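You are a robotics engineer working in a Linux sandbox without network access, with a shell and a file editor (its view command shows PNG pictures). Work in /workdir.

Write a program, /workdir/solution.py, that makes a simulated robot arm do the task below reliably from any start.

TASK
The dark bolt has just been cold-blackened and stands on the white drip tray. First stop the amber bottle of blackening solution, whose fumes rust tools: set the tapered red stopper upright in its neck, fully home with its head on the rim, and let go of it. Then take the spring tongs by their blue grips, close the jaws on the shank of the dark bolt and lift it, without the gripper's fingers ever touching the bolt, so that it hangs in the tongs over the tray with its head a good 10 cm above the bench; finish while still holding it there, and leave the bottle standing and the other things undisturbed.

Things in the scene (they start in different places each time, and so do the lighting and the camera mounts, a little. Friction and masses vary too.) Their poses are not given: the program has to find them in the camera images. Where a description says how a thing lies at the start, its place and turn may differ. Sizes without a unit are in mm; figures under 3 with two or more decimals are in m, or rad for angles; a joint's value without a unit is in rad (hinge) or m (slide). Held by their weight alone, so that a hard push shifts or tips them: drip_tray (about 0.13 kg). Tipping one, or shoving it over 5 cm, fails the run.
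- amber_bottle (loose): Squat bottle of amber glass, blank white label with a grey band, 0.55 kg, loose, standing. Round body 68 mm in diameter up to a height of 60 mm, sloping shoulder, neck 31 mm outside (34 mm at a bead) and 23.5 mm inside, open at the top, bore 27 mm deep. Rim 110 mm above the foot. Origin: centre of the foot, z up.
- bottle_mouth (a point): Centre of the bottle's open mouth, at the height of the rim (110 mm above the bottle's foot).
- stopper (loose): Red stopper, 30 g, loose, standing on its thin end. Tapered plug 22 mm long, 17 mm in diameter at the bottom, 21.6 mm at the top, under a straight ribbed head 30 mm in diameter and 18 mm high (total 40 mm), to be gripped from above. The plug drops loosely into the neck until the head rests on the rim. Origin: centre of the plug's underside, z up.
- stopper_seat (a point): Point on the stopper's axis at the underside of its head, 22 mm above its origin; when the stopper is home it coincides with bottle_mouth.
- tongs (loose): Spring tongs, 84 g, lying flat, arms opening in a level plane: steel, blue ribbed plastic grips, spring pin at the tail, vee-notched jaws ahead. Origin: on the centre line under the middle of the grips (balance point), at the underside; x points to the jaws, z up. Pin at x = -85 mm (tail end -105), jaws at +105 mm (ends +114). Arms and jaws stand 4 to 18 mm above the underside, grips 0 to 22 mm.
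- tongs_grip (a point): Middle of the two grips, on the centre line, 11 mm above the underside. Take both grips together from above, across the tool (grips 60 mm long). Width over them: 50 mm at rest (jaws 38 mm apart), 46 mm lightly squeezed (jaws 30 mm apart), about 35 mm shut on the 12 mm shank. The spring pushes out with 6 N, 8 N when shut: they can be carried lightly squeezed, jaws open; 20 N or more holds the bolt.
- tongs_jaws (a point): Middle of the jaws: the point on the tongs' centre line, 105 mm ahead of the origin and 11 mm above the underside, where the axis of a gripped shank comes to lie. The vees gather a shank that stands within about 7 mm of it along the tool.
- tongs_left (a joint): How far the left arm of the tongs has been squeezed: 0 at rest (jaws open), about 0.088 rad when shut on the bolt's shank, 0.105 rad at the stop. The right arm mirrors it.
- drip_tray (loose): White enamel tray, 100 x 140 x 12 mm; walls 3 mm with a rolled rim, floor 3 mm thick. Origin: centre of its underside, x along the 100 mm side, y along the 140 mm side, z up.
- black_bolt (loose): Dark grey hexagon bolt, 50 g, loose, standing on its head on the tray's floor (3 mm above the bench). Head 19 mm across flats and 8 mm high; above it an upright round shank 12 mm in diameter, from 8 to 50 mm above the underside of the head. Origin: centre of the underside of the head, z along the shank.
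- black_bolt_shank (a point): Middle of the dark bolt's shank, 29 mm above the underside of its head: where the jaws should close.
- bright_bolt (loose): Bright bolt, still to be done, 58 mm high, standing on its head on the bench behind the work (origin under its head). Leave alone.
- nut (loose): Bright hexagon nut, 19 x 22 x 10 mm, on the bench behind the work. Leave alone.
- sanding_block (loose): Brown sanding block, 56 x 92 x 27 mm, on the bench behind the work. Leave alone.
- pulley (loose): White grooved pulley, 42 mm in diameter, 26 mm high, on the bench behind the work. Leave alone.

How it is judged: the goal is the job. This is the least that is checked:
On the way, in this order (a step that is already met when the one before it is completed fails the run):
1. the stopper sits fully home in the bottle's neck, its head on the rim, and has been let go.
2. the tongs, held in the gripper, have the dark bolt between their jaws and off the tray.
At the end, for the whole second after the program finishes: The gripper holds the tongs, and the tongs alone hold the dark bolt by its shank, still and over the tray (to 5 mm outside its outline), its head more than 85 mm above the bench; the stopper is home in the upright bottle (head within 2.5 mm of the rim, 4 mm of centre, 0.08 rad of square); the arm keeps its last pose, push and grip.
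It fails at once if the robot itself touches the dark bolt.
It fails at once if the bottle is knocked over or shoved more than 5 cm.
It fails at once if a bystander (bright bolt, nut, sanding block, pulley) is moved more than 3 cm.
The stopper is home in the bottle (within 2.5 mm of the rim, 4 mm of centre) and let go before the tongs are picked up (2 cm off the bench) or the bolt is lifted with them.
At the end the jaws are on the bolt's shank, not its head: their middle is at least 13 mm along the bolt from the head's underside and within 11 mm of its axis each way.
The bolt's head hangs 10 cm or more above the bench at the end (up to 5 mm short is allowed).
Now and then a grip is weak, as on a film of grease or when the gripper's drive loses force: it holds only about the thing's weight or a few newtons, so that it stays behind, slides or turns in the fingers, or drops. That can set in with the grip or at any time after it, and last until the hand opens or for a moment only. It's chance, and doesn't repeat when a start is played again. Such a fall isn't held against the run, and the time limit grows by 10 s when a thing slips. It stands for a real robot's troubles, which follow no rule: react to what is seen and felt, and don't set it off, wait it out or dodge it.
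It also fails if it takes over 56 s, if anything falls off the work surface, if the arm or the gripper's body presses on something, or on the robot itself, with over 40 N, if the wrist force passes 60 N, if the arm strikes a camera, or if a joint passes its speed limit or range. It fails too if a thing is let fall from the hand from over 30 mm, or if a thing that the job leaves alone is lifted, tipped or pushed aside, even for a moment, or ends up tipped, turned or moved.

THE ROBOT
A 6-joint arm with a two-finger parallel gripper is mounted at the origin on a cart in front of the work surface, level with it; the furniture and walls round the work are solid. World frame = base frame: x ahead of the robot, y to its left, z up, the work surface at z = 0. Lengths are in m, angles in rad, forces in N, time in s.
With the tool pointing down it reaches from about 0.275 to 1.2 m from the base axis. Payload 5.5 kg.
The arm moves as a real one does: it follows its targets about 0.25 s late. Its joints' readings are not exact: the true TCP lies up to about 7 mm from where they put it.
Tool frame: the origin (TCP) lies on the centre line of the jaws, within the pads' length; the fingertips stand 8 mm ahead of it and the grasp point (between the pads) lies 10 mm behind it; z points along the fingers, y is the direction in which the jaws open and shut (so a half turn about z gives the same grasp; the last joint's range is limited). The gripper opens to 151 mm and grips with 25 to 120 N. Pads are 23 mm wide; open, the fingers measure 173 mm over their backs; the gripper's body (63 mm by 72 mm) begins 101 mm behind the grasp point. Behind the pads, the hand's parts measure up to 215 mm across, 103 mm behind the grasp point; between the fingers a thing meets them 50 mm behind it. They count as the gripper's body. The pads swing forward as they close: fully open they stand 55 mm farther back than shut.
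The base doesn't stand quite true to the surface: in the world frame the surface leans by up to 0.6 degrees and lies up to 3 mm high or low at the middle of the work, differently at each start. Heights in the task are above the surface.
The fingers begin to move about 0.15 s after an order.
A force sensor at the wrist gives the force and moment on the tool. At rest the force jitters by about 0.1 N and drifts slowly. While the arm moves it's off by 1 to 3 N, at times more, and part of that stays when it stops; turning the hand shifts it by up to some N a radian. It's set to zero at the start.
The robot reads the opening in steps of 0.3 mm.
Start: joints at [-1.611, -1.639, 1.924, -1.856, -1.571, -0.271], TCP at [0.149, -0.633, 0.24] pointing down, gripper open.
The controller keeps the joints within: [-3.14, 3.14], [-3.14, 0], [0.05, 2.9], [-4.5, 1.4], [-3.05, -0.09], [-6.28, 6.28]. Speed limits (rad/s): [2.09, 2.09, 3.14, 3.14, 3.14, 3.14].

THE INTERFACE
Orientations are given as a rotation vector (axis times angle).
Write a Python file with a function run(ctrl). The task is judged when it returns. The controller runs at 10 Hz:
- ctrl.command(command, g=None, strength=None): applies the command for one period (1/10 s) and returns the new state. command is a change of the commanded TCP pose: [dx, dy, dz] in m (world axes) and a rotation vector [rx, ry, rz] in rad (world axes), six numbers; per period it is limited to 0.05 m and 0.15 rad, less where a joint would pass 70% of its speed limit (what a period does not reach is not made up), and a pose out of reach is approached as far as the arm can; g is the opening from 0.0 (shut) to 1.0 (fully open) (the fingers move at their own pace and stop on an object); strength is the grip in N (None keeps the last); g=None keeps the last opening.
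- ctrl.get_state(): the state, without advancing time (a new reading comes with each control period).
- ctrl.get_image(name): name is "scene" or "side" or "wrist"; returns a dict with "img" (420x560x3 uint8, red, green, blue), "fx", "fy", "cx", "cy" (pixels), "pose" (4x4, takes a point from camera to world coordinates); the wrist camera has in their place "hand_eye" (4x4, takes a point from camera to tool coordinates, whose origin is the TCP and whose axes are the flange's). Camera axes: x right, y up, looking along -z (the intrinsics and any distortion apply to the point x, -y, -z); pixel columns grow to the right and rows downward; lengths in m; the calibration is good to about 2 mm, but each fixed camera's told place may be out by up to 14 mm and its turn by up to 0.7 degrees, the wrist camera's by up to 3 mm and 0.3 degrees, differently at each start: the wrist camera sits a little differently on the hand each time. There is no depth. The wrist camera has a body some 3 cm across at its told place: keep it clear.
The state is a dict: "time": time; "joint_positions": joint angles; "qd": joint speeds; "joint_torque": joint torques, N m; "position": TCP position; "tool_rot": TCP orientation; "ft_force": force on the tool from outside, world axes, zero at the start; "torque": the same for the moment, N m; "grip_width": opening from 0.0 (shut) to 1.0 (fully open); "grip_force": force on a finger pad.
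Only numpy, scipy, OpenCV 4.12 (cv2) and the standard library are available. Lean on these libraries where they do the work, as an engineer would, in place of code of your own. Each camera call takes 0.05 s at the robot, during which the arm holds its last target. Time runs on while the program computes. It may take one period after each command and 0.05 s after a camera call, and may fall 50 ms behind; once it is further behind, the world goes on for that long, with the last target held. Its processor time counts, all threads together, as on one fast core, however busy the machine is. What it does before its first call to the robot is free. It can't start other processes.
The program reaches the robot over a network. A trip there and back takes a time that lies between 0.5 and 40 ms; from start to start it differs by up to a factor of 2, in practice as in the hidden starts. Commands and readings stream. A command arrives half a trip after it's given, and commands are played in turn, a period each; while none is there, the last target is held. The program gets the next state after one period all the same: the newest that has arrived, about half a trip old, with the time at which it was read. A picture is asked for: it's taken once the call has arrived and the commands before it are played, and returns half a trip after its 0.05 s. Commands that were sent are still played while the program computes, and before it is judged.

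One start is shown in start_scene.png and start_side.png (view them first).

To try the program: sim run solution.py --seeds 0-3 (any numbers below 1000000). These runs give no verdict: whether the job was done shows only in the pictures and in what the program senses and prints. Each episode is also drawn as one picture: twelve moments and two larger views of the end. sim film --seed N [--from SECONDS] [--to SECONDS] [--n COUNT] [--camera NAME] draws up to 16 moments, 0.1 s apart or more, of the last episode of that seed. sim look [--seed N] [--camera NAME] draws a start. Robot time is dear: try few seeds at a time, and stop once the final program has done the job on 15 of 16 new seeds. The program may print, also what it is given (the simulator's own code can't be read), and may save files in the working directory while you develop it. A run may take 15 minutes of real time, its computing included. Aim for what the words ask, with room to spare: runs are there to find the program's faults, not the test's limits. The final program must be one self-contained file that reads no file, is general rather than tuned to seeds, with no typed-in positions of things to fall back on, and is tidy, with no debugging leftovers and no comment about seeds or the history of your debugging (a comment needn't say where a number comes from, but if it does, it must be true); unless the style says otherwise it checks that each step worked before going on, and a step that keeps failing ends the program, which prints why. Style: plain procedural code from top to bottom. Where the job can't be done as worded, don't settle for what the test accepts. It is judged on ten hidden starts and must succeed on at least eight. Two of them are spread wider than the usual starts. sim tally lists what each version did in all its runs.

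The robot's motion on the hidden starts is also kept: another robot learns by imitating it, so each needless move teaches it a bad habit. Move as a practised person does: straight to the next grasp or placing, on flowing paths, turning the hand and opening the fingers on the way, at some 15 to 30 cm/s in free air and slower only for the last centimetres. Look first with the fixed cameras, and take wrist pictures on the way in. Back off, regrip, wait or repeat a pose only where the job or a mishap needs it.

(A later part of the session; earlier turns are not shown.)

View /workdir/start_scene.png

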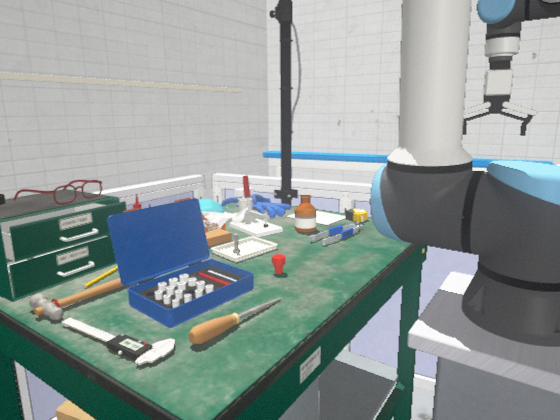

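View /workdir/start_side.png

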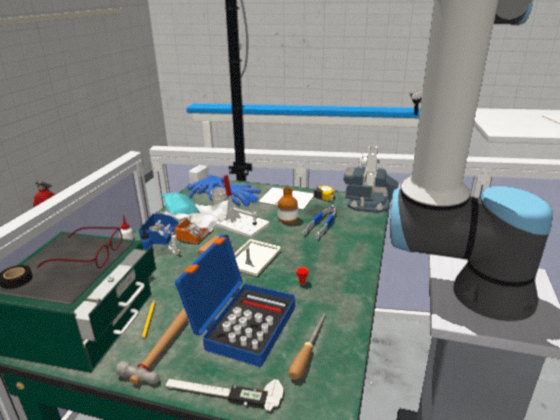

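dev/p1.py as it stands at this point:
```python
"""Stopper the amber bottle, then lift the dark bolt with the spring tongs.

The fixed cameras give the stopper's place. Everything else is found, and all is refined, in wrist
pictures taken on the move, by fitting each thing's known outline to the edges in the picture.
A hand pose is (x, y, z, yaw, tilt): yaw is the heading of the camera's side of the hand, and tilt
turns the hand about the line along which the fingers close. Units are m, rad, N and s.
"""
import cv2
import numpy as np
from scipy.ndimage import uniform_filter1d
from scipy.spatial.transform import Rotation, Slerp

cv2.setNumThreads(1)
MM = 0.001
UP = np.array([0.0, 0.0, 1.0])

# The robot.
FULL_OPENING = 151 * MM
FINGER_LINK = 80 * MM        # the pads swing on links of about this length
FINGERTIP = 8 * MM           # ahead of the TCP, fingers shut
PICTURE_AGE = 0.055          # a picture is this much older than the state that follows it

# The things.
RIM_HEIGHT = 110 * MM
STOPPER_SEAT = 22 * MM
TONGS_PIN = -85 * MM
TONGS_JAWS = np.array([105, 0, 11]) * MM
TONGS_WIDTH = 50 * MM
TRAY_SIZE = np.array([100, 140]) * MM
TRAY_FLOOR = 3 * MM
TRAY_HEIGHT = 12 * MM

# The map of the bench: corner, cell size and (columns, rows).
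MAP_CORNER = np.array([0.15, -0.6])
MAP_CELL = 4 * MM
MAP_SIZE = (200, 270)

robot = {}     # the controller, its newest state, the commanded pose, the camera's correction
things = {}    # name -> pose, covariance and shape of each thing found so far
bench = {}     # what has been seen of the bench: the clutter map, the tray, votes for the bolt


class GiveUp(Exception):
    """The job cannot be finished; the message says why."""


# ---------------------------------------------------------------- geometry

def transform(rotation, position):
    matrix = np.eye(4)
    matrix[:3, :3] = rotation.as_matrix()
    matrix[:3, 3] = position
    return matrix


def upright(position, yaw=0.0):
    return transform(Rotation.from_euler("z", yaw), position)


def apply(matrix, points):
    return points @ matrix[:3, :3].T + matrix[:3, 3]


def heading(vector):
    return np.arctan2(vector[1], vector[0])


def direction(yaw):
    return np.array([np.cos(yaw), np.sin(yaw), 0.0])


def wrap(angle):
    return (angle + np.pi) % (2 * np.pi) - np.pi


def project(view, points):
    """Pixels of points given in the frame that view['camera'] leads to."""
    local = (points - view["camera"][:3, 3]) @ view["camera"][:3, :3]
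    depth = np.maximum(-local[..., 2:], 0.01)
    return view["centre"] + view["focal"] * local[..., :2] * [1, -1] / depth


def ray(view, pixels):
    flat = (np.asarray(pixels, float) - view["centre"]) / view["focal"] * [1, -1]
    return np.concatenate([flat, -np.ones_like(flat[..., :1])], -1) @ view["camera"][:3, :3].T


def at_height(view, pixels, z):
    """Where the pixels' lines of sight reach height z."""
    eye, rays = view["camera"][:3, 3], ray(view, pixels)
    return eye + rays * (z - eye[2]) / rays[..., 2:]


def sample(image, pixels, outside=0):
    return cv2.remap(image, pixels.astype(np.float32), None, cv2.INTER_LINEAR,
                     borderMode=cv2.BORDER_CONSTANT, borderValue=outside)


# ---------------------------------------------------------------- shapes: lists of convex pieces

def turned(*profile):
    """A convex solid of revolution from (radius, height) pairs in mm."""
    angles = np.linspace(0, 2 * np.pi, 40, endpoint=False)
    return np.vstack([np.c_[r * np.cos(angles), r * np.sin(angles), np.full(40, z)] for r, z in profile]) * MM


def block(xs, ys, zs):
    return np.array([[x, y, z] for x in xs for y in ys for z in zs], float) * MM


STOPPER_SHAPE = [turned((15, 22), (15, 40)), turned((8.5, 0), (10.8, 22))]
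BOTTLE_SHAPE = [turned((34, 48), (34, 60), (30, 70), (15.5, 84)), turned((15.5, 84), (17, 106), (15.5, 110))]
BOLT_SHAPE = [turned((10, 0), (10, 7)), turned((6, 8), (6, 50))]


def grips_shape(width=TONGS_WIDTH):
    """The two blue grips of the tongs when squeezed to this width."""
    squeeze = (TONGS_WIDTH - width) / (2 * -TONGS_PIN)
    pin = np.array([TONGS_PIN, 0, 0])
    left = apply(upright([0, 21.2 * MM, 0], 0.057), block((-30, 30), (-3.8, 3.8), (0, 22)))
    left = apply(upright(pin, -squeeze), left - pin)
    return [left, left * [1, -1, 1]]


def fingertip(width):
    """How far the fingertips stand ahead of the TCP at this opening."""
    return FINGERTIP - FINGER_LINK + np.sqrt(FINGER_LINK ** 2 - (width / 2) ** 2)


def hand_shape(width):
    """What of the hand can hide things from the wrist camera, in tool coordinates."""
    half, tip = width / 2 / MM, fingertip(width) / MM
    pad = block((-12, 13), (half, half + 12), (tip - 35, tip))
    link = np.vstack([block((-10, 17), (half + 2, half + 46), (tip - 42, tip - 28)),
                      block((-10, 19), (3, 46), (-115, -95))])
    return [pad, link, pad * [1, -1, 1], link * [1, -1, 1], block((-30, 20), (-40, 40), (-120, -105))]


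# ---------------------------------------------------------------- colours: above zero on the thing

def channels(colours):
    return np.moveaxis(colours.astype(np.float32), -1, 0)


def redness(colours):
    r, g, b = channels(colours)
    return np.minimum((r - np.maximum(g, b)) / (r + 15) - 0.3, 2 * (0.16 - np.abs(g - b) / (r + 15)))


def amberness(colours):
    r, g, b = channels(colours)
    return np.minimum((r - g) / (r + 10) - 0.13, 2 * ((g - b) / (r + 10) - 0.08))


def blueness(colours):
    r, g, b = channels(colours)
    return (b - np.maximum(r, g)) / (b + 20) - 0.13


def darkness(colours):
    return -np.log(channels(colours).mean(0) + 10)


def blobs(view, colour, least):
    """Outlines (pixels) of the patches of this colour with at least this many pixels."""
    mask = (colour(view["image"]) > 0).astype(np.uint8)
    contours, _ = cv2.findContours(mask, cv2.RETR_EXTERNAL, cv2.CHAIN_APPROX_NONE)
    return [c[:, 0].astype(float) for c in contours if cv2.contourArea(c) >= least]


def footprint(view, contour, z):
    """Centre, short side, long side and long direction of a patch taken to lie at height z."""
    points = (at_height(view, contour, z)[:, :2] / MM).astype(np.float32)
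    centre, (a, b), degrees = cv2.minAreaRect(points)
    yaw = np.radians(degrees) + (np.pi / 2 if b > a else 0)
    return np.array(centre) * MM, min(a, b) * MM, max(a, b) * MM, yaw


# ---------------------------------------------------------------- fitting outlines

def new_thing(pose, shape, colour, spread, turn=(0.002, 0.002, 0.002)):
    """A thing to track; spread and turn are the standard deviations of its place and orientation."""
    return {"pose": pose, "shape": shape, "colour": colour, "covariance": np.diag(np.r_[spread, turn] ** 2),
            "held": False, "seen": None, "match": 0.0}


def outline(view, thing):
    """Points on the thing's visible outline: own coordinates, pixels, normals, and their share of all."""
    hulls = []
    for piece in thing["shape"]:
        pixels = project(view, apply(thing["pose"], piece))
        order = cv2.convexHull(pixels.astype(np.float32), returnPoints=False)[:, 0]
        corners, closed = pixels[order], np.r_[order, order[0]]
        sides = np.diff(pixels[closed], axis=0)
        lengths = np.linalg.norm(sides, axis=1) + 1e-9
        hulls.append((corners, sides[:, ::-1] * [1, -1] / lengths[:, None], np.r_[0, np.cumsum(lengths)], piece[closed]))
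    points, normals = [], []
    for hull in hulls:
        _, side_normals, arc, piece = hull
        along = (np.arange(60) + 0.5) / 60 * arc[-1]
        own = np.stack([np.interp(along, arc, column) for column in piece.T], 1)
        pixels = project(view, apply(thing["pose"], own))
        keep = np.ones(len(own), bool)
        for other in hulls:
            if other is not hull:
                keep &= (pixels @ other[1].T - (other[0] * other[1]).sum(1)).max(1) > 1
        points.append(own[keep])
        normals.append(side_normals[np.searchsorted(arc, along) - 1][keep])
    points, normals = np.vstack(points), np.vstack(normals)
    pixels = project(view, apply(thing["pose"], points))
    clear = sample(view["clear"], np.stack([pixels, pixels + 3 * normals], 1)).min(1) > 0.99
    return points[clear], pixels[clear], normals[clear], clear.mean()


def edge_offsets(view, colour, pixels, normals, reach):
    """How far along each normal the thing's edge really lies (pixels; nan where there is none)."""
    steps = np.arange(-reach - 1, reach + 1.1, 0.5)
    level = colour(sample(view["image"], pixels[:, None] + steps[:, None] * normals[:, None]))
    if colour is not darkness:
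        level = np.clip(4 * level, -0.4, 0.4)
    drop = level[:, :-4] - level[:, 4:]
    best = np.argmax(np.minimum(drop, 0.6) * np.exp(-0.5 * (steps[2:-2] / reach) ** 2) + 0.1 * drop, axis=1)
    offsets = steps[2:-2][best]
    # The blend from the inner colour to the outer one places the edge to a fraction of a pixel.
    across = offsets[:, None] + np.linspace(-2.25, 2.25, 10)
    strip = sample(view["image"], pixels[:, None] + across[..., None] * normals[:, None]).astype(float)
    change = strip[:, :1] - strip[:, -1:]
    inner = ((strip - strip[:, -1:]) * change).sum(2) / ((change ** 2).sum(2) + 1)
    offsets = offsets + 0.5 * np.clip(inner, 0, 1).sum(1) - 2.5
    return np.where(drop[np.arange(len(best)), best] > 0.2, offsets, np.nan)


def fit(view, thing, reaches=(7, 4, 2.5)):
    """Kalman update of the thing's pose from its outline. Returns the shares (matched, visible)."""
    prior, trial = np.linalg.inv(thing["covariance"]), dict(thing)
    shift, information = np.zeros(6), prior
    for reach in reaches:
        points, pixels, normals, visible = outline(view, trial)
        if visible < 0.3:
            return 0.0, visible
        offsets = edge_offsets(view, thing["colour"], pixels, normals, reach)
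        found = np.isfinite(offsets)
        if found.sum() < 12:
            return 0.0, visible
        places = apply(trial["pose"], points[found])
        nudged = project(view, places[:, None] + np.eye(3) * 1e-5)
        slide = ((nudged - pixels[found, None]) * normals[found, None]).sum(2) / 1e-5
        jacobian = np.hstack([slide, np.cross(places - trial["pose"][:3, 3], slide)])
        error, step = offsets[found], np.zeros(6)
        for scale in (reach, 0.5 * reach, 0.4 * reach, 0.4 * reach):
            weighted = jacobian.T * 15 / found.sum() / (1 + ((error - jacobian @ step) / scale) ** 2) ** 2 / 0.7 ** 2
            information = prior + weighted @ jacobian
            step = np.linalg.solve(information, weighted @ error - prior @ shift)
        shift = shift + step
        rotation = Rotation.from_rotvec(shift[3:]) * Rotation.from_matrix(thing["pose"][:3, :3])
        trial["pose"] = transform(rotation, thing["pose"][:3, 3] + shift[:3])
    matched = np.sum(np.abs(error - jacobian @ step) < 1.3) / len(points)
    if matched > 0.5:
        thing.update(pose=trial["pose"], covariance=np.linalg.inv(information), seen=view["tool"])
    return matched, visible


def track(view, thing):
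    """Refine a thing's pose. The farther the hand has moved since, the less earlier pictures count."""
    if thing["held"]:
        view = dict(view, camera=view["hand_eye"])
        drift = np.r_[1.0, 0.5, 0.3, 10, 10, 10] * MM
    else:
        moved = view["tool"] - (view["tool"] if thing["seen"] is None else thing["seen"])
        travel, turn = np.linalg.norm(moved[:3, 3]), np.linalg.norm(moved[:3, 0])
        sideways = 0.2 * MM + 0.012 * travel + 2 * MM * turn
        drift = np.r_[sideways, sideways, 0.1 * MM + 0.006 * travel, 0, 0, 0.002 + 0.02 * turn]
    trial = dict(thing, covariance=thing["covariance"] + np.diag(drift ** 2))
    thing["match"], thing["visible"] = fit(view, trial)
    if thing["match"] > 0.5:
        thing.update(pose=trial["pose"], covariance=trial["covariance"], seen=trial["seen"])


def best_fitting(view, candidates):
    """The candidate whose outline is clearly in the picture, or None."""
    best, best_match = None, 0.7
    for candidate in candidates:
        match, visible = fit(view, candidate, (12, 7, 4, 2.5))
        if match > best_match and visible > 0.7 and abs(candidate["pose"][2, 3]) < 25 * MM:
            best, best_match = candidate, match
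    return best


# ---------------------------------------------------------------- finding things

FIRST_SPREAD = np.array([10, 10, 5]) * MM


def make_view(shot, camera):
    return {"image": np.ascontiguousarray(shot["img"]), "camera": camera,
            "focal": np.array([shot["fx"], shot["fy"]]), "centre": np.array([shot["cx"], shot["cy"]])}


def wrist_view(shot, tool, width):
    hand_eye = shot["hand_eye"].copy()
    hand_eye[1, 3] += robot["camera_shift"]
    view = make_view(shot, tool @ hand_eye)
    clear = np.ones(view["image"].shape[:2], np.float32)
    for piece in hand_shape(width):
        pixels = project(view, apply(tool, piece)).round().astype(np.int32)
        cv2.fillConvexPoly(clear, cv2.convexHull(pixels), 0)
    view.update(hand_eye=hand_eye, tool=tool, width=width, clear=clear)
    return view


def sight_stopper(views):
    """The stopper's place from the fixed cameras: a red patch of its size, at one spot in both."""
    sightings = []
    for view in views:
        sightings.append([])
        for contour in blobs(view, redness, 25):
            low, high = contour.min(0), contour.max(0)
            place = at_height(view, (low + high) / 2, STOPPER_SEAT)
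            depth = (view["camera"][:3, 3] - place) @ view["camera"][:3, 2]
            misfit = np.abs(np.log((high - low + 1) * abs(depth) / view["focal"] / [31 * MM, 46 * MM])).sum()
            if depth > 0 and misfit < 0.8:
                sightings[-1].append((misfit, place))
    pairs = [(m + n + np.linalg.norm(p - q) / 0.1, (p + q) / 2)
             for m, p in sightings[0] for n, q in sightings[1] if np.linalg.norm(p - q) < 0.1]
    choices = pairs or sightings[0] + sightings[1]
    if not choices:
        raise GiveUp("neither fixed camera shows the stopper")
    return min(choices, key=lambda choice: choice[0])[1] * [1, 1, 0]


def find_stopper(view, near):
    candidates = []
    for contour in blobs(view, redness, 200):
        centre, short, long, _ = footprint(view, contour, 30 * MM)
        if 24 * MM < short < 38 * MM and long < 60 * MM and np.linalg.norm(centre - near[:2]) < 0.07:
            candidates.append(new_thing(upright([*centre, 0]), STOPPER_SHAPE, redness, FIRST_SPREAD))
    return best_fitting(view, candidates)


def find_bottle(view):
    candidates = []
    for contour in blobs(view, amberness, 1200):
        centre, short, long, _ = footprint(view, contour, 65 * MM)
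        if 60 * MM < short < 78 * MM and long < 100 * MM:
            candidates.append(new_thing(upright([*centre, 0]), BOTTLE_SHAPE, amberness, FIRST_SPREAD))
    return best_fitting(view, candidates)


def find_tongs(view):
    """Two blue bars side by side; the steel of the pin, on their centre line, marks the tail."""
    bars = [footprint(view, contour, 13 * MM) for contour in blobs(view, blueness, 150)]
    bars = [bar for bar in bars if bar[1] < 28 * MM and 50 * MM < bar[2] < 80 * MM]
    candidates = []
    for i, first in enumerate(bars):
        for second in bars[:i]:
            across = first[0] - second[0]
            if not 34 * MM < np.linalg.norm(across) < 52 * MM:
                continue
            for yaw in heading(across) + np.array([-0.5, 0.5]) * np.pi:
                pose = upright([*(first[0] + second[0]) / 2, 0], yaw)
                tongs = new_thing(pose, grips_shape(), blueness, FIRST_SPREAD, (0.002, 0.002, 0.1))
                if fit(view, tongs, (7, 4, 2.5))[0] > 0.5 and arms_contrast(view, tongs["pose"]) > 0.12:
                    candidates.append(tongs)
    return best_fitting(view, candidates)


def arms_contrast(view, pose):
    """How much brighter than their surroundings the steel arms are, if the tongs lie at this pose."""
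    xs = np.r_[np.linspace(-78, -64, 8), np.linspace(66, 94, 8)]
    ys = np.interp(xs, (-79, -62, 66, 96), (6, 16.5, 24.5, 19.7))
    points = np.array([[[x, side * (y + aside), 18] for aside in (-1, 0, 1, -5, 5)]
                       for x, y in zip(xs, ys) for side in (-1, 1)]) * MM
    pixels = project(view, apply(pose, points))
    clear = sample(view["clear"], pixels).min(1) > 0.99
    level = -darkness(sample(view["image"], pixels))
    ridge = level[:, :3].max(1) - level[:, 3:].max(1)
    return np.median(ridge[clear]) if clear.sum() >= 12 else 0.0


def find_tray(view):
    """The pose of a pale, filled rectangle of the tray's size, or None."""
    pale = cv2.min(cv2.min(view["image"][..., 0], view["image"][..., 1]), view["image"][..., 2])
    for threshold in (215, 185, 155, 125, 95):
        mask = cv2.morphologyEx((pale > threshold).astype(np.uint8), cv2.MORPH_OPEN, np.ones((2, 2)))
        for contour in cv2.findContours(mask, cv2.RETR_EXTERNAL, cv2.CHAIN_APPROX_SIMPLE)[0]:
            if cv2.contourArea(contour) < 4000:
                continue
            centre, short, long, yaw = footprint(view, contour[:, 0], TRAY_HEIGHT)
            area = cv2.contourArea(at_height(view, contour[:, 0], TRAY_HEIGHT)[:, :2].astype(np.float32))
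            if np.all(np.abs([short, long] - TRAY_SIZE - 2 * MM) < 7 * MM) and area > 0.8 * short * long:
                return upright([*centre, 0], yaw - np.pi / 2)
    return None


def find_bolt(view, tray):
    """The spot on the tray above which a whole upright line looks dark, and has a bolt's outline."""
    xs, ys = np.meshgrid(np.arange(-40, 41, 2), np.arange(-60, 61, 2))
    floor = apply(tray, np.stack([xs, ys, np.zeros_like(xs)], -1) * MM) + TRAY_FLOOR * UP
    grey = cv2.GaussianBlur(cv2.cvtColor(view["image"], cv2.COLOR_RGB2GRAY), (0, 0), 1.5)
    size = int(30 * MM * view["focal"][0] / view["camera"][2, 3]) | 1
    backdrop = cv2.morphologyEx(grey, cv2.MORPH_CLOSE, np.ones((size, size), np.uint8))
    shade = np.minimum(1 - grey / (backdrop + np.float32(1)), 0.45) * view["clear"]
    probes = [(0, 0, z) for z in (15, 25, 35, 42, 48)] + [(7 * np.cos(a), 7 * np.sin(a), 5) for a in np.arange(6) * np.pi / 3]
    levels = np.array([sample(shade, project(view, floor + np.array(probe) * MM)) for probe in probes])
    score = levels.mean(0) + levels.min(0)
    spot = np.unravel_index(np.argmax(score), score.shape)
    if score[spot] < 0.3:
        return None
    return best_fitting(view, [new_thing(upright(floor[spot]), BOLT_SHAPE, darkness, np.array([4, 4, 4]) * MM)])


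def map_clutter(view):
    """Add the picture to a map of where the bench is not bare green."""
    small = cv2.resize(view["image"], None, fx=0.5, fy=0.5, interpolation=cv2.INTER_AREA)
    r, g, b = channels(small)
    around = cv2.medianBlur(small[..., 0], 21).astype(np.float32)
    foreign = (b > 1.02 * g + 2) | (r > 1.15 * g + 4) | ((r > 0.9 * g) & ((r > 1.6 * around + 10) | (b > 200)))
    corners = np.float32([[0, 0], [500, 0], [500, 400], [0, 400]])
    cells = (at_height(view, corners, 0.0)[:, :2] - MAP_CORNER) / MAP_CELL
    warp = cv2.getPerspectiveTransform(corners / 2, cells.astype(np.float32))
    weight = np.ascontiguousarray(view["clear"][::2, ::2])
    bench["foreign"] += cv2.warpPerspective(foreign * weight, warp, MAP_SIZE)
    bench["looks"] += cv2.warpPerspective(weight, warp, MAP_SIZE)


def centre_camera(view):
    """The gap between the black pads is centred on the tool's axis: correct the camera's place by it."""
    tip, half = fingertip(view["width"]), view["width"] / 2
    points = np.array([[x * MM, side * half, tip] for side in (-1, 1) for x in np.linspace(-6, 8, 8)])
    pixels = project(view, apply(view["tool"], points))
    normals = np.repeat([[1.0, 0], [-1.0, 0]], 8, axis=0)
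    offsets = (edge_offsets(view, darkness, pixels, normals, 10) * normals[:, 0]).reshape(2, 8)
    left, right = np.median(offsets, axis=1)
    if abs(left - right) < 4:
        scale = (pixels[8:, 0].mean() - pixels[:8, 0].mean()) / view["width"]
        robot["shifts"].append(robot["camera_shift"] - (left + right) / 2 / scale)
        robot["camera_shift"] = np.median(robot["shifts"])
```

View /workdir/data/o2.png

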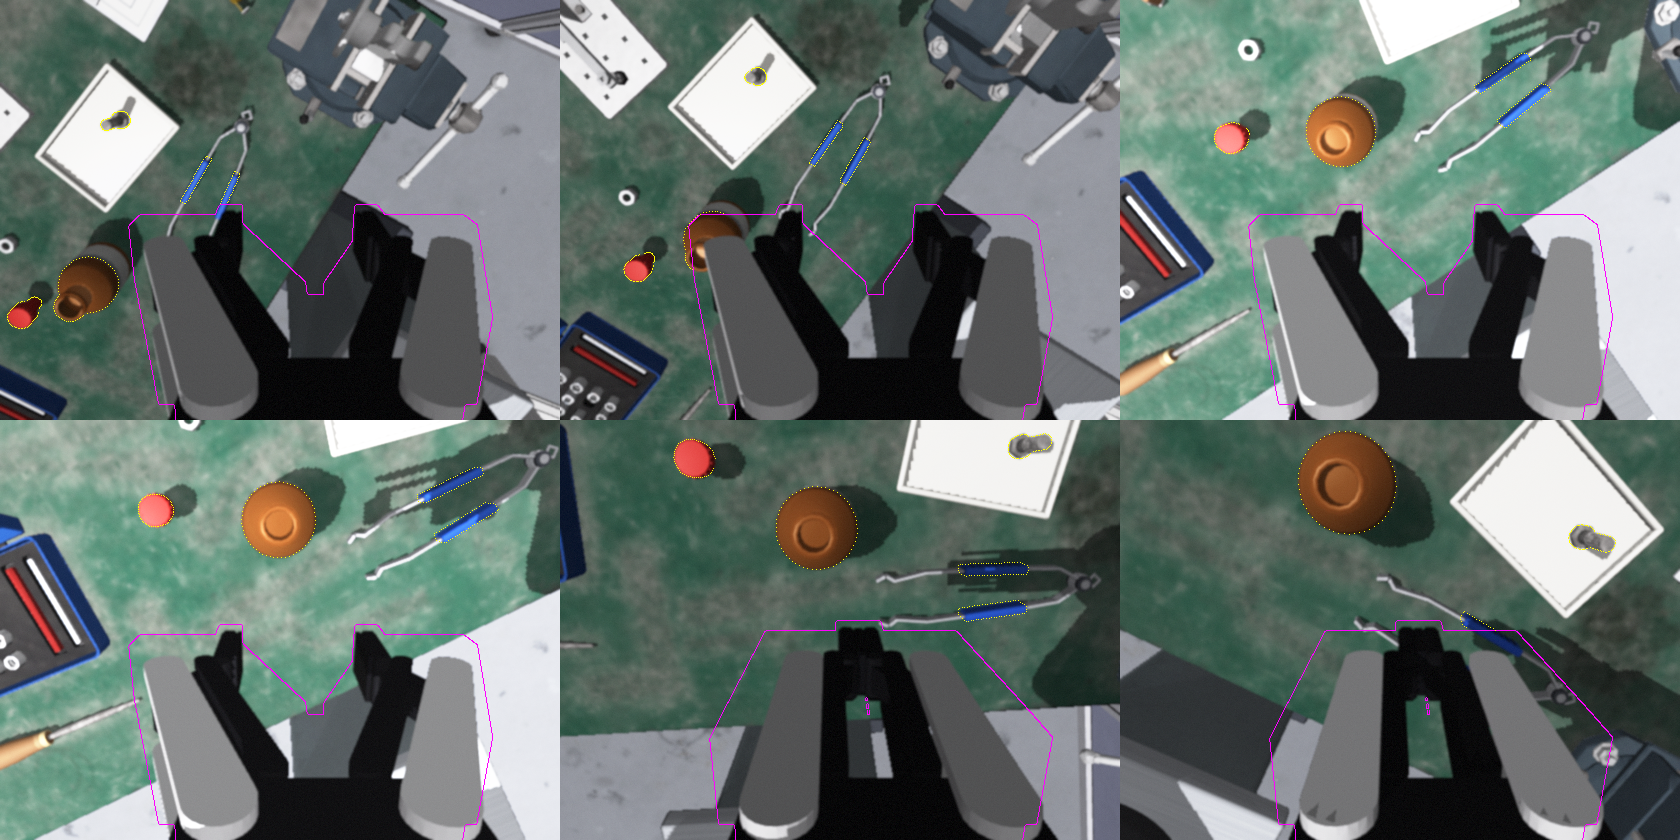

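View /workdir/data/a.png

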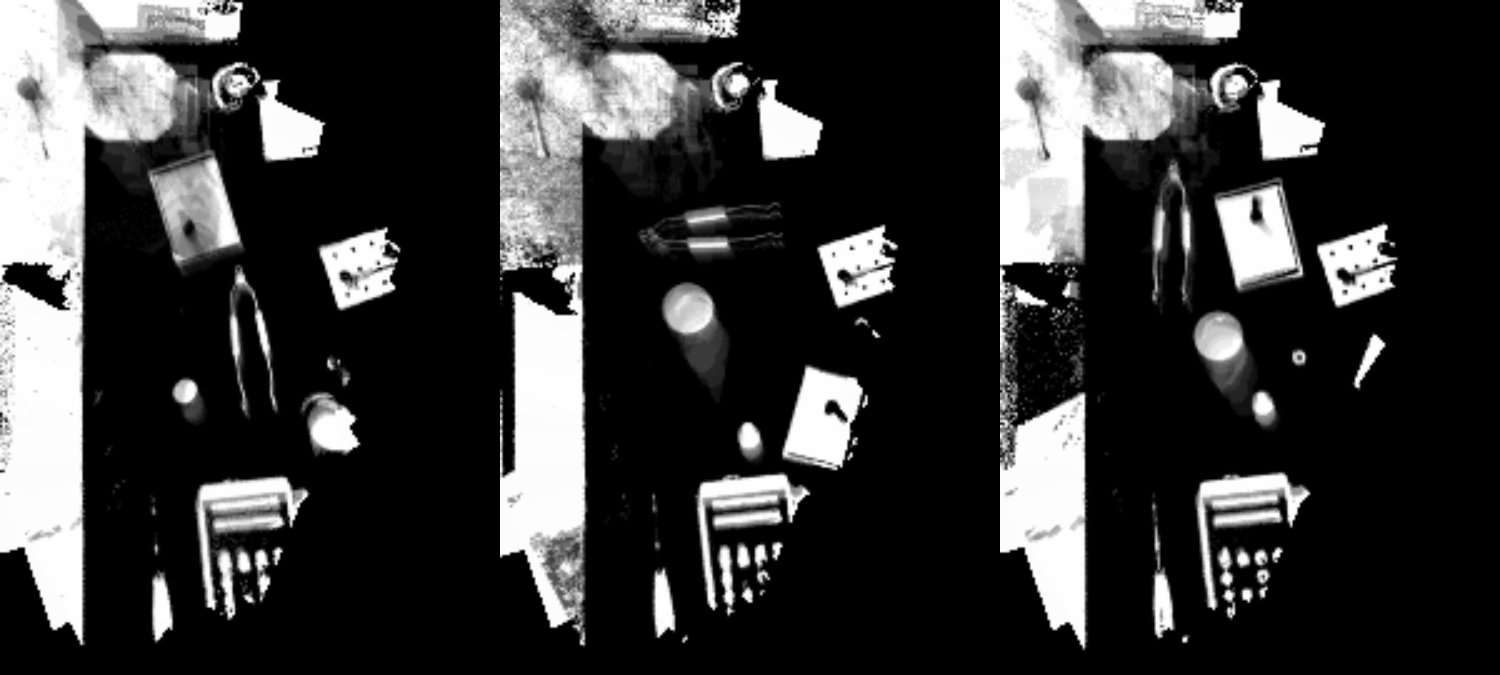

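```bash
cd /workdir; python3 - <<'E'
s=open('dev/p1.py').read()
a=s.index('    pad = block((-12, 13)'); b=s.index('# ---------------------------------------------------------------- colours')
s=s[:a]+'''    pad = block((-12, 11.5), (half, half + 12), (tip - 35, tip))
    inner = np.vstack([block((-12, 0), (half, half + 25), (tip - 35, tip - 25)), block((-12, -2), (5, 30), (-112, -100))])
    outer = np.vstack([block((-10, 11), (half + 6, half + 44), (tip - 42, tip - 30)), block((-10, 5), (12, 46), (-115, -95))])
    side = [pad, inner, outer]
    return side + [piece * [1, -1, 1] for piece in side] + [block((-30, 0), (-40, 40), (-120, -105))]


'''+s[b:]
s=s.replace('MAP_CORNER = np.array([0.15, -0.6])','MAP_CORNER = np.array([0.3, -0.6])').replace('MAP_SIZE = (200, 270)','MAP_SIZE = (170, 270)')
s=s.replace('''# The things.''','''LEAST_REACH = 0.3

# Its motion.
STEP_TIME = 0.13             # a control period and its share of the picture taken every other one
CRUISE_SPEED = 0.29
ACCELERATION = 0.6
POSE_SCALE = np.array([1, 1, 1, 0.27, 0.27])    # path length per unit of each pose coordinate
BUMP_FORCE = 12.0

# The things.''').replace('follows it\n\nLEAST','follows it\nLEAST')
open('dev/p1.py','w').write(s)
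E
cat > dev/p2.py <<'E'


def clear_map(pose, half_length, half_width):
    """Mark a rectangle of the map as free: what lies there is known, or is going to be taken away."""
    corners = apply(pose, np.array([[-1, -1, 0], [1, -1, 0], [1, 1, 0], [-1, 1, 0]]) * [half_length, half_width, 0])
    cv2.fillConvexPoly(bench["looks"], ((corners[:, :2] - MAP_CORNER) / MAP_CELL).round().astype(np.int32), 1000)


def place_of(name):
    return things[name]["pose"][:3, 3]


def digest(view):
    """Use a wrist picture: track what is known, and look for what is still missing."""
    holding = [name for name, thing in things.items() if thing["held"]]
    if not holding and len(robot["shifts"]) < 9 and view["width"] < 70 * MM and view["tool"][2, 3] > 0.2:
        centre_camera(view)
    if "tongs" in holding:
        things["tongs"]["shape"] = grips_shape(view["width"])
    elif np.linalg.norm(view["tool"][:3, 3] - bench["mapped from"]) > 0.04:
        bench["mapped from"] = view["tool"][:3, 3]
        map_clutter(view)
    for thing in things.values():
        track(view, thing)
    if "bolt" not in things:
        tray = find_tray(view)
        bolt = None if tray is None else find_bolt(view, tray)
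        if bolt:
            things["bolt"], bench["tray"] = bolt, tray
            clear_map(tray, *(TRAY_SIZE / 2 + 12 * MM))
    for name, find in (("stopper", find_stopper), ("bottle", find_bottle), ("tongs", find_tongs)):
        if name not in things:
            found = find(view)
            if found:
                things[name] = found
    robot["view"] = view


# ---------------------------------------------------------------- choosing how to turn the hand

def obstacles(near):
    """Points on the bench, around a place, that are cluttered, unseen or taken by the bottle."""
    rows, columns = np.nonzero(bench["foreign"] + 0.1 > 0.4 * bench["looks"])
    points = MAP_CORNER + np.c_[columns, rows] * MAP_CELL
    if "bottle" in things:
        points = np.vstack([points, place_of("bottle")[:2] + turned((36, 0))[:, :2]])
    return points[np.linalg.norm(points - near[:2], axis=1) < 0.18]


def clearance(points, place, yaw, rectangles):
    """The gap between the points and rectangles (half length, half width) centred on the hand."""
    local = np.abs((points - place[:2]) @ upright([0, 0, 0], yaw)[:2, :2])
    return min(np.linalg.norm(np.maximum(local - half, 0), axis=1).min(initial=1.0) for half in rectangles)


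def crowding(gap):
    """The cost of a narrow gap, on the scale of radians of turning."""
    return 10 * max(0.0, 1 - gap / (30 * MM)) ** 2


def stopper_yaw(place, planned):
    """The yaw nearest the planned one that leaves the fingers room beside the stopper."""
    points = obstacles(place)
    points = points[np.linalg.norm(points - place[:2], axis=1) > 35 * MM]
    turns = np.radians(np.arange(-90, 91, 10))
    costs = [abs(turn) + crowding(clearance(points, place, planned + turn, [(20 * MM, 42 * MM)])) for turn in turns]
    return planned + turns[np.argmin(costs)]


TONGS_OUTLINE = [(114 * MM, 27 * MM), (20 * MM, 42 * MM)]


def bolt_yaw(now):
    """The heading for the tongs at the bolt: clear of everything, within reach, and little to turn."""
    bolt = place_of("bolt")
    points = np.vstack([obstacles(bolt), obstacles(bolt - 0.12 * direction(heading(bolt))), np.zeros((0, 2))])
    yaws, costs = heading(bolt) + np.radians(np.arange(-110, 111, 5)), []
    for yaw in yaws:
        hand = bolt - TONGS_JAWS[0] * direction(yaw)
        too_near = np.linalg.norm(hand[:2]) < LEAST_REACH
        costs.append(abs(yaw - now) + crowding(clearance(obstacles(hand), hand, yaw, TONGS_OUTLINE)) + 100 * too_near)
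    return yaws[np.argmin(costs)]


def tongs_yaw():
    """The tongs' heading, counted so that the hand never winds up."""
    return wrap(heading(things["tongs"]["pose"][:3, 0]) + 0.5) - 0.5


# ---------------------------------------------------------------- moving

def hand_rotation(pose):
    return Rotation.from_euler("xyz", [np.pi, pose[4], pose[3]])


def tool_now():
    return transform(Rotation.from_rotvec(robot["state"]["tool_rot"]), robot["state"]["position"])


def width_now():
    return robot["state"]["grip_width"] * FULL_OPENING


def at_z(pose, z):
    return np.r_[pose[:2], z, pose[3:]]


def step(pose=None, width=None, strength=None):
    """One control period: command a pose (default: stay) and, if given, an opening."""
    pose = robot["pose"] if pose is None else pose
    turn = hand_rotation(pose) * hand_rotation(robot["pose"]).inv()
    change = np.r_[pose[:3] - robot["pose"][:3], turn.as_rotvec()]
    robot["speed"] = np.linalg.norm((pose - robot["pose"]) * POSE_SCALE) / STEP_TIME
    robot["state"] = robot["ctrl"].command(change, g=None if width is None else width / FULL_OPENING, strength=strength)
    robot["pose"] = pose


def take_picture():
    """A wrist picture, with the pose that the hand had when it was taken."""
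    before = robot["state"]
    shot = robot["ctrl"].get_image("wrist")
    after = robot["state"] = robot["ctrl"].get_state()
    share = np.clip(1 - PICTURE_AGE / max(after["time"] - before["time"], PICTURE_AGE), 0, 1)
    rotation = Slerp([0, 1], Rotation.from_rotvec([before["tool_rot"], after["tool_rot"]]))(share)
    position = before["position"] + share * (after["position"] - before["position"])
    return wrist_view(shot, transform(rotation, position), before["grip_width"] * FULL_OPENING)


def rounded_path(corners, rounding):
    """Evenly spaced poses along a polyline whose corners are rounded, and its length."""
    arc = np.r_[0, np.cumsum(np.linalg.norm(np.diff(corners, axis=0) * POSE_SCALE, axis=1) + 1e-6)]
    path = np.stack([np.interp(np.linspace(0, arc[-1], 301), arc, column) for column in corners.T], 1)
    half = int(min(rounding / arc[-1], 0.5) * 300) + 1
    padded = np.pad(path, ((half, half), (0, 0)), "reflect", reflect_type="odd")
    return uniform_filter1d(padded, 2 * half + 1, axis=0)[half:-half], arc[-1]


def travel(route, end_speed=0.015, rounding=0.045, width=None, trouble=None):
    """Move through the corners that route() gives, asking anew as the pictures come in.

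    Returns False, at once, if trouble() says so.
    """
    corners = np.vstack([robot["pose"], route()])
    done, count, speed = 0.0, 0, robot["speed"]
    while True:
        update = np.array(route()) - corners[1:]
        size = np.linalg.norm(update * POSE_SCALE, axis=1).max()
        corners[1:] += update * min(0.7, 0.012 / (size + 1e-9))
        path, length = rounded_path(corners, rounding)
        left = length * (1 - done)
        speed = min(CRUISE_SPEED, speed + ACCELERATION * STEP_TIME, end_speed + 2.2 * left)
        advance = np.clip(left - 2 * max(size - 3 * MM, 0), 0, speed * STEP_TIME)
        done = min(1.0, done + advance / length)
        change = np.array([np.interp(done * 300, np.arange(301), column) for column in path.T]) - robot["pose"]
        swing = abs(np.cross(robot["pose"][:3], change[:3])[2]) / np.sum(robot["pose"][:2] ** 2)
        excess = max(1.0, np.linalg.norm(change[:3]) / 0.045, np.linalg.norm(change[3:]) / 0.145,
                     swing / 0.13, (swing + abs(change[3])) / 0.2)
        view = take_picture() if count % 2 else None
        step(robot["pose"] + change / excess, width)
        if view:
            digest(view)
        count += 1
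        if trouble and trouble():
            return False
        if done > 1 - 1e-6 and excess == 1:
            return True


def force_up():
    return robot["state"]["ft_force"][2]


def bump_guard():
    """A trouble test for travel: has the hand run into something since this call?"""
    before = robot["state"]["ft_force"].copy()
    return lambda: np.linalg.norm(robot["state"]["ft_force"] - before) > BUMP_FORCE


def settle(within=1.5 * MM):
    """Let the arm catch up with its commands."""
    for _ in range(8):
        if np.linalg.norm(robot["state"]["position"] - robot["pose"][:3]) < within:
            return
        step()


def grip(widths, strength=None):
    """Order these openings, one per period, then wait until the fingers have stopped."""
    for width in widths:
        step(width=width, strength=strength)
    step()
    for _ in range(10):
        before = width_now()
        step()
        if abs(width_now() - before) < 0.7 * MM:
            return


def take_hold(name, pose_in_hand):
    spread = np.r_[3 * MM, 1 * MM, 0.5 * MM, 0.01, 0.01, 0.02]
    things[name].update(held=True, pose=pose_in_hand, covariance=np.diag(spread ** 2))


def in_hand(name):
    """The pose in the tool's frame of a thing just gripped: the fingers have centred and squared it."""
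    pose = np.linalg.inv(tool_now()) @ things[name]["pose"]
    return transform(Rotation.from_euler("x", np.pi), pose[:3, 3] * [1, 0, 1])


def hand_for(name, point, target, yaw):
    """The upright hand pose that brings a point of the held thing to the target."""
    pose = np.r_[0, 0, 0, yaw, 0]
    pose[:3] = target - hand_rotation(pose).apply(apply(things[name]["pose"], point))
    return pose


# ---------------------------------------------------------------- the job

def dbg(text):
    print("%.1f" % robot["state"]["time"], text, "w=%.1f gf=%.1f" % (width_now() / MM, robot["state"]["grip_force"]),
          robot["state"]["ft_force"].round(1), (robot["state"]["position"] / MM).round(1),
          {k: (list(map(float, (v["pose"][:3, 3] / MM).round(1))), round(float(v["match"]), 2)) for k, v in things.items()})


def pick_stopper():
    start, plan = robot["pose"], {"yaw": robot["pose"][3]}

    def grasp():
        place = place_of("stopper") if "stopper" in things else bench["stopper"]
        if robot["pose"][2] > 0.15 and "stopper" in things:
            plan["yaw"] = stopper_yaw(place, plan["yaw"])
        return np.r_[place[:2], place[2] + 28 * MM + fingertip(30 * MM), plan["yaw"], 0]

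    def route():
        end = grasp()
        sweep = [np.r_[0.58 * direction(a)[:2], 0.31, start[3:]] for a in (-0.9, -0.4)]
        return sweep + [np.r_[end[:2], 0.27, end[3:]], at_z(end, 0.1)]

    travel(route, end_speed=0.14, rounding=0.11, width=52 * MM)
    dbg("over stopper")
    travel(lambda: [grasp()], trouble=bump_guard())
    settle(3 * MM)
    grip([40 * MM, 30 * MM, 0], 25)
    dbg("gripped")
    clear_map(things["stopper"]["pose"], 30 * MM, 30 * MM)
    take_hold("stopper", in_hand("stopper"))


def seat_stopper():
    start = robot["pose"]
    yaw = start[3] + np.clip(0.5 * (tongs_yaw() - start[3]), -1.2, 1.2) if "tongs" in things else start[3]

    def seated(above):
        return hand_for("stopper", STOPPER_SEAT * UP, place_of("bottle") + (RIM_HEIGHT + above) * UP, yaw)

    def route():
        end = seated(70 * MM)
        away = np.linalg.norm(end[:2] - start[:2])
        short = end + (start - end) * min(0.07 / away, 0.9) * [1, 1, 0, 0, 0]
        return [at_z(start, 0.13), short, end, seated(35 * MM)]

    travel(route, end_speed=0.04, rounding=0.035)
    dbg("over bottle")
    travel(lambda: [seated(4 * MM)], end_speed=0.01, trouble=bump_guard())
    rest = force_up()
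    dbg("creep")
    while force_up() - rest < 2.5 and robot["pose"][2] > seated(-9 * MM)[2]:
        step(robot["pose"] - [0, 0, 0.9 * MM, 0, 0])
    dbg("touch %.1f" % ((robot["state"]["position"][2] - seated(0)[2]) / MM))
    step(at_z(robot["pose"], robot["state"]["position"][2]), width=50 * MM)
    grip([])
    things["stopper"] = new_thing(upright(place_of("bottle") + (RIM_HEIGHT - STOPPER_SEAT) * UP), STOPPER_SHAPE[:1], redness, np.array([3, 3, 3]) * MM)
    dbg("released")


def pick_tongs():
    start = robot["pose"]

    def grasp():
        place = place_of("tongs")
        return np.r_[place[:2], place[2] + 7 * MM + fingertip(45 * MM), tongs_yaw(), 0]

    travel(lambda: [at_z(start, 0.185), at_z(grasp(), 0.17), at_z(grasp(), 0.08)], end_speed=0.14, width=66 * MM)
    dbg("over tongs")
    travel(lambda: [grasp()], trouble=bump_guard())
    settle(3 * MM)
    grip([56 * MM, 50 * MM, 45 * MM], 40)
    dbg("gripped")
    clear_map(things["tongs"]["pose"], 122 * MM, 38 * MM)
    take_hold("tongs", in_hand("tongs"))


def lift_bolt():
    start = robot["pose"]
    yaw = bolt_yaw(start[3])

    def around(above):
        return hand_for("tongs", TONGS_JAWS, place_of("bolt") + (30 * MM + above) * UP, yaw)

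    travel(lambda: [at_z(start, 0.18), at_z(around(0), 0.18), around(45 * MM)], end_speed=0.03, rounding=0.06)
    dbg("over bolt %.2f" % yaw)
    travel(lambda: [around(0)], trouble=bump_guard())
    settle()
    digest(take_picture())
    dbg("around")
    grip(np.array([42, 39, 37, 35, 33, 25]) * MM, 40)
    dbg("shut")
    end = robot["pose"] + [0, 0, 0.12, 0, 0]
    travel(lambda: [end], end_speed=0.04)
    settle()
    digest(take_picture())
    dbg("up")


def run(ctrl):
    fixed = [ctrl.get_image(name) for name in ("scene", "side")]
    state = ctrl.get_state()
    yaw = heading(Rotation.from_rotvec(state["tool_rot"]).apply([1, 0, 0]))
    robot.update(ctrl=ctrl, state=state, pose=np.r_[state["position"], yaw, 0], speed=0.0, camera_shift=0.0, shifts=[])
    things.clear()
    bench.update({"foreign": np.zeros(MAP_SIZE[::-1], np.float32), "looks": np.zeros(MAP_SIZE[::-1], np.float32),
                  "mapped from": state["position"]})
    try:
        bench["stopper"] = sight_stopper([make_view(shot, shot["pose"]) for shot in fixed])
        pick_stopper()
        seat_stopper()
        pick_tongs()
        lift_bolt()
    except GiveUp as reason:
        print("Giving up:", reason)
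E
sed -i 's/def find_stopper(view, near):/def find_stopper(view):/; s/centre - near\[:2\]) < 0.07/centre - bench["stopper"][:2]) < 0.07/' dev/p1.py
cat > dev/tail.py <<'E'

_run=run; _digest=digest; _LOG=[]
def digest(view):
    import time
    t=time.process_time(); _digest(view)
    _LOG.append(('dig',view['image'],{k:v for k,v in view.items() if k not in('image','clear')},{k:{a:b for a,b in v.items() if a!='colour'} for k,v in things.items()},robot['state']['time'],time.process_time()-t))
def run(c0):
    import traceback
    c=Rec(c0)
    try: _run(c)
    except Exception: traceback.print_exc(file=__import__('sys').stdout)
    finally:
        c.log+=_LOG+[('bench',dict(bench))]; c.save('r')
E
cat dev/p1.py dev/p2.py > solution.py; cat solution.py dev/rec.py dev/tail.py > dev/try.py; sim run dev/try.py --seeds 0-1
```

```text
seed 0: ran (22.27 s, 0.1 s of it while the program computed)
  peaks (forces smoothed over 0.04 s; joint_speed as a share of its limit): {'wrist_N': 16.2, 'joint_speed': 0.4}
  printed:
    4.6 over stopper w=52.0 gf=0.0 [ 0.2  0.1 -2. ] [453.6  14.8 117.2] {'bolt': ([450.0, -238.2, 2.6], 0.0), 'tongs': ([545.5, -69.9, 6.3], 1.0), 'stopper': ([453.2, 14.3, 6.6], 0.98), 'bottle': ([663.0, 55.6, 7.0], 1.0)}
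    6.2 gripped w=27.9 gf=24.7 [-1.8  0.7  6.6] [453.6  13.8  41.8] {'bolt': ([450.0, -238.2, 2.6], 0.0), 'tongs': ([545.2, -70.3, 7.7], 0.98), 'stopper': ([453.2, 13.9, 6.9], 0.98), 'bottle': ([663.0, 55.6, 7.0], 0.0)}
    8.7 over bottle w=26.8 gf=28.6 [-0.1 -0.4  0.7] [653.2  52.5 184.2] {'bolt': ([445.2, -242.8, 4.0], 0.98), 'tongs': ([544.5, -69.7, 7.8], 0.0), 'stopper': ([-2.8, 0.4, 37.1], 1.0), 'bottle': ([658.0, 53.1, 8.1], 1.0)}
    9.6 creep w=26.8 gf=28.6 [-0.2 -0.6  0.1] [657.9  53.  140.4] {'bolt': ([445.2, -243.3, 4.0], 0.0), 'tongs': ([544.5, -69.7, 7.8], 0.0), 'stopper': ([-3.3, 0.5, 37.3], 1.0), 'bottle': ([658.3, 52.8, 8.0], 0.79)}
    9.9 touch 4.0 w=26.8 gf=29.7 [-2.6 -0.2 10.6] [658.4  52.9 137.5] {'bolt': ([445.2, -243.3, 4.0], 0.0), 'tongs': ([544.5, -69.7, 7.8], 0.0), 'stopper': ([-3.3, 0.5, 37.3], 1.0), 'bottle': ([658.3, 52.8, 8.0], 0.79)}
    10.4 released w=50.0 gf=0.0 [-0.7 -0.3  0.3] [658.1  52.9 137.3] {'bolt': ([445.2, -243.3, 4.0], 0.0), 'tongs': ([544.5, -69.7, 7.8], 0.0), 'stopper': ([658.3, 52.8, 96.0], 0.0), 'bottle': ([658.3, 52.8, 8.0], 0.79)}
    12.6 over tongs w=65.9 gf=0.0 [-1.3  0.7 -0.3] [546.7 -70.6 118.3] {'bolt': ([444.5, -243.0, 3.5], 0.0), 'tongs': ([544.5, -72.1, 7.4], 0.95), 'stopper': ([661.7, 51.7, 93.9], 0.0), 'bottle': ([661.4, 51.1, 7.8], 1.0)}
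    14.3 gripped w=45.3 gf=7.4 [-2.2  0.8 13.3] [546.  -72.4  20.3] {'bolt': ([444.5, -243.0, 3.5], 0.0), 'tongs': ([545.2, -72.1, 7.7], 0.9), 'stopper': ([661.7, 51.7, 93.9], 0.0), 'bottle': ([661.4, 51.1, 7.8], 0.0)}
    17.3 over bolt 0.46 w=45.3 gf=6.0 [-1.6 -0.5 -1.4] [ 357.5 -286.7   91.6] {'bolt': ([449.0, -240.3, 3.9], 1.0), 'tongs': ([-2.6, 0.1, 15.8], 0.95), 'stopper': ([661.7, 51.7, 93.9], 0.0), 'bottle': ([661.4, 51.1, 7.8], 0.0)}
    18.6 around w=45.3 gf=6.0 [-1.  -0.7 -0.4] [ 358.  -285.9   35.2] {'bolt': ([449.5, -240.5, 3.3], 0.79), 'tongs': ([-2.5, 0.2, 16.6], 0.95), 'stopper': ([661.7, 51.7, 93.9], 0.0), 'bottle': ([661.4, 51.1, 7.8], 0.0)}
    19.4 shut w=32.7 gf=42.1 [-1.  -0.6 -0.4] [ 358.  -285.9   34.8] {'bolt': ([449.5, -240.5, 3.3], 0.79), 'tongs': ([-2.5, 0.2, 16.6], 0.95), 'stopper': ([661.7, 51.7, 93.9], 0.0), 'bottle': ([661.4, 51.1, 7.8], 0.0)}
    20.9 up w=32.7 gf=42.0 [-0.6 -0.4 -1.5] [ 358.  -285.9  154.2] {'bolt': ([449.5, -240.5, 3.3], 0.19), 'tongs': ([-3.0, -0.3, 16.4], 0.58), 'stopper': ([661.7, 51.7, 93.9], 0.0), 'bottle': ([661.4, 51.1, 7.8], 0.0)}
    saved /workdir/data/r_223633324.pkl
seed 1: ran (23.67 s, 0.05 s of it while the program computed)
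  peaks (forces smoothed over 0.04 s; joint_speed as a share of its limit): {'wrist_N': 21.51, 'joint_speed': 0.41}
  printed:
    5.8 over stopper w=52.0 gf=0.0 [-0.9  0.3 -0.9] [545.3  83.6 140.3] {'tongs': ([479.5, -232.0, -0.9], 0.0), 'bolt': ([681.8, 47.3, -1.3], 0.97), 'bottle': ([460.4, -106.4, 4.0], 0.0), 'stopper': ([545.8, 83.6, -2.3], 1.0)}
    7.5 gripped w=28.2 gf=24.8 [-1.2  0.2  5.9] [547.1  83.2  34.3] {'tongs': ([479.5, -232.0, -0.9], 0.0), 'bolt': ([685.0, 47.3, -1.7], 0.83), 'bottle': ([460.4, -106.4, 4.0], 0.0), 'stopper': ([546.8, 83.1, -0.2], 0.82)}
    9.9 over bottle w=27.9 gf=25.0 [-0.  -0.2 -0.4] [ 462.4 -100.9  173.7] {'tongs': ([480.6, -231.0, -0.9], 0.97), 'bolt': ([681.7, 51.1, -2.8], 0.98), 'bottle': ([460.4, -104.9, 4.3], 0.86), 'stopper': ([-0.2, 0.3, 34.8], 1.0)}
    10.8 creep w=27.9 gf=25.0 [ 0.4  0.9 -0.5] [ 460.7 -104.9  134.1] {'tongs': ([480.7, -231.4, 0.2], 1.0), 'bolt': ([681.7, 51.1, -2.8], 0.0), 'bottle': ([460.5, -105.4, 4.3], 0.79), 'stopper': ([-0.1, 0.3, 34.7], 1.0)}
    12.0 touch -4.0 w=27.9 gf=26.6 [-2.8  1.6 14.7] [ 461.2 -105.4  123. ] {'tongs': ([480.7, -231.4, 0.2], 1.0), 'bolt': ([681.7, 51.1, -2.8], 0.0), 'bottle': ([460.5, -105.4, 4.3], 0.79), 'stopper': ([-0.1, 0.3, 34.7], 1.0)}
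    12.5 released w=50.0 gf=0.0 [-0.   0.2  0.5] [ 460.8 -105.2  122.8] {'tongs': ([480.7, -231.4, 0.2], 1.0), 'bolt': ([681.7, 51.1, -2.8], 0.0), 'bottle': ([460.5, -105.4, 4.3], 0.79), 'stopper': ([460.5, -105.4, 92.3], 0.0)}
    14.3 over tongs w=65.9 gf=0.0 [-0.5  0.2  0.4] [ 479.  -228.3  119.6] {'tongs': ([478.3, -231.2, 1.9], 0.97), 'bolt': ([681.7, 51.1, -2.8], 0.0), 'bottle': ([460.0, -105.7, 4.6], 0.64), 'stopper': ([460.7, -106.5, 90.8], 0.9)}
    16.0 gripped w=45.3 gf=7.2 [-2.1  1.7 12.6] [ 479.5 -232.3   16.1] {'tongs': ([479.0, -231.7, 3.8], 0.88), 'bolt': ([681.7, 51.1, -2.8], 0.0), 'bottle': ([459.9, -106.3, 5.0], 0.91), 'stopper': ([459.7, -106.6, 91.2], 0.0)}
    18.8 over bolt -0.10 w=45.3 gf=6.1 [ 0.4  0.6 -1. ] [577.6  61.2  85.7] {'tongs': ([-0.3, 0.1, 13.2], 0.94), 'bolt': ([681.7, 51.1, -2.8], 0.36), 'bottle': ([459.1, -108.9, 4.7], 1.0), 'stopper': ([459.0, -110.9, 91.4], 0.0)}
    20.0 around w=45.3 gf=6.1 [ 0.   0.3 -0.9] [577.4  61.3  29.9] {'tongs': ([-0.3, 0.1, 13.3], 0.92), 'bolt': ([681.7, 51.1, -2.8], 0.0), 'bottle': ([459.1, -108.7, 4.7], 0.0), 'stopper': ([459.0, -110.9, 91.4], 0.0)}
    20.8 shut w=33.0 gf=42.7 [-0.   0.3 -0.3] [577.5  61.3  29. ] {'tongs': ([-0.3, 0.1, 13.3], 0.92), 'bolt': ([681.7, 51.1, -2.8], 0.0), 'bottle': ([459.1, -108.7, 4.7], 0.0), 'stopper': ([459.0, -110.9, 91.4], 0.0)}
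    22.3 up w=33.0 gf=42.5 [ 0.5  0.4 -1.5] [577.4  61.3 148.5] {'tongs': ([0.3, -0.3, 12.7], 0.54), 'bolt': ([681.7, 51.1, -2.8], 0.3), 'bottle': ([459.5, -108.5, 4.5], 0.89), 'stopper': ([459.0, -110.5, 91.1], 1.0)}
    saved /workdir/data/r_223636182.pkl
seed 0 drawn, picture: /workdir/pics/film_7_0.png
seed 1 drawn, picture: /workdir/pics/film_7_1.png
2 run
```

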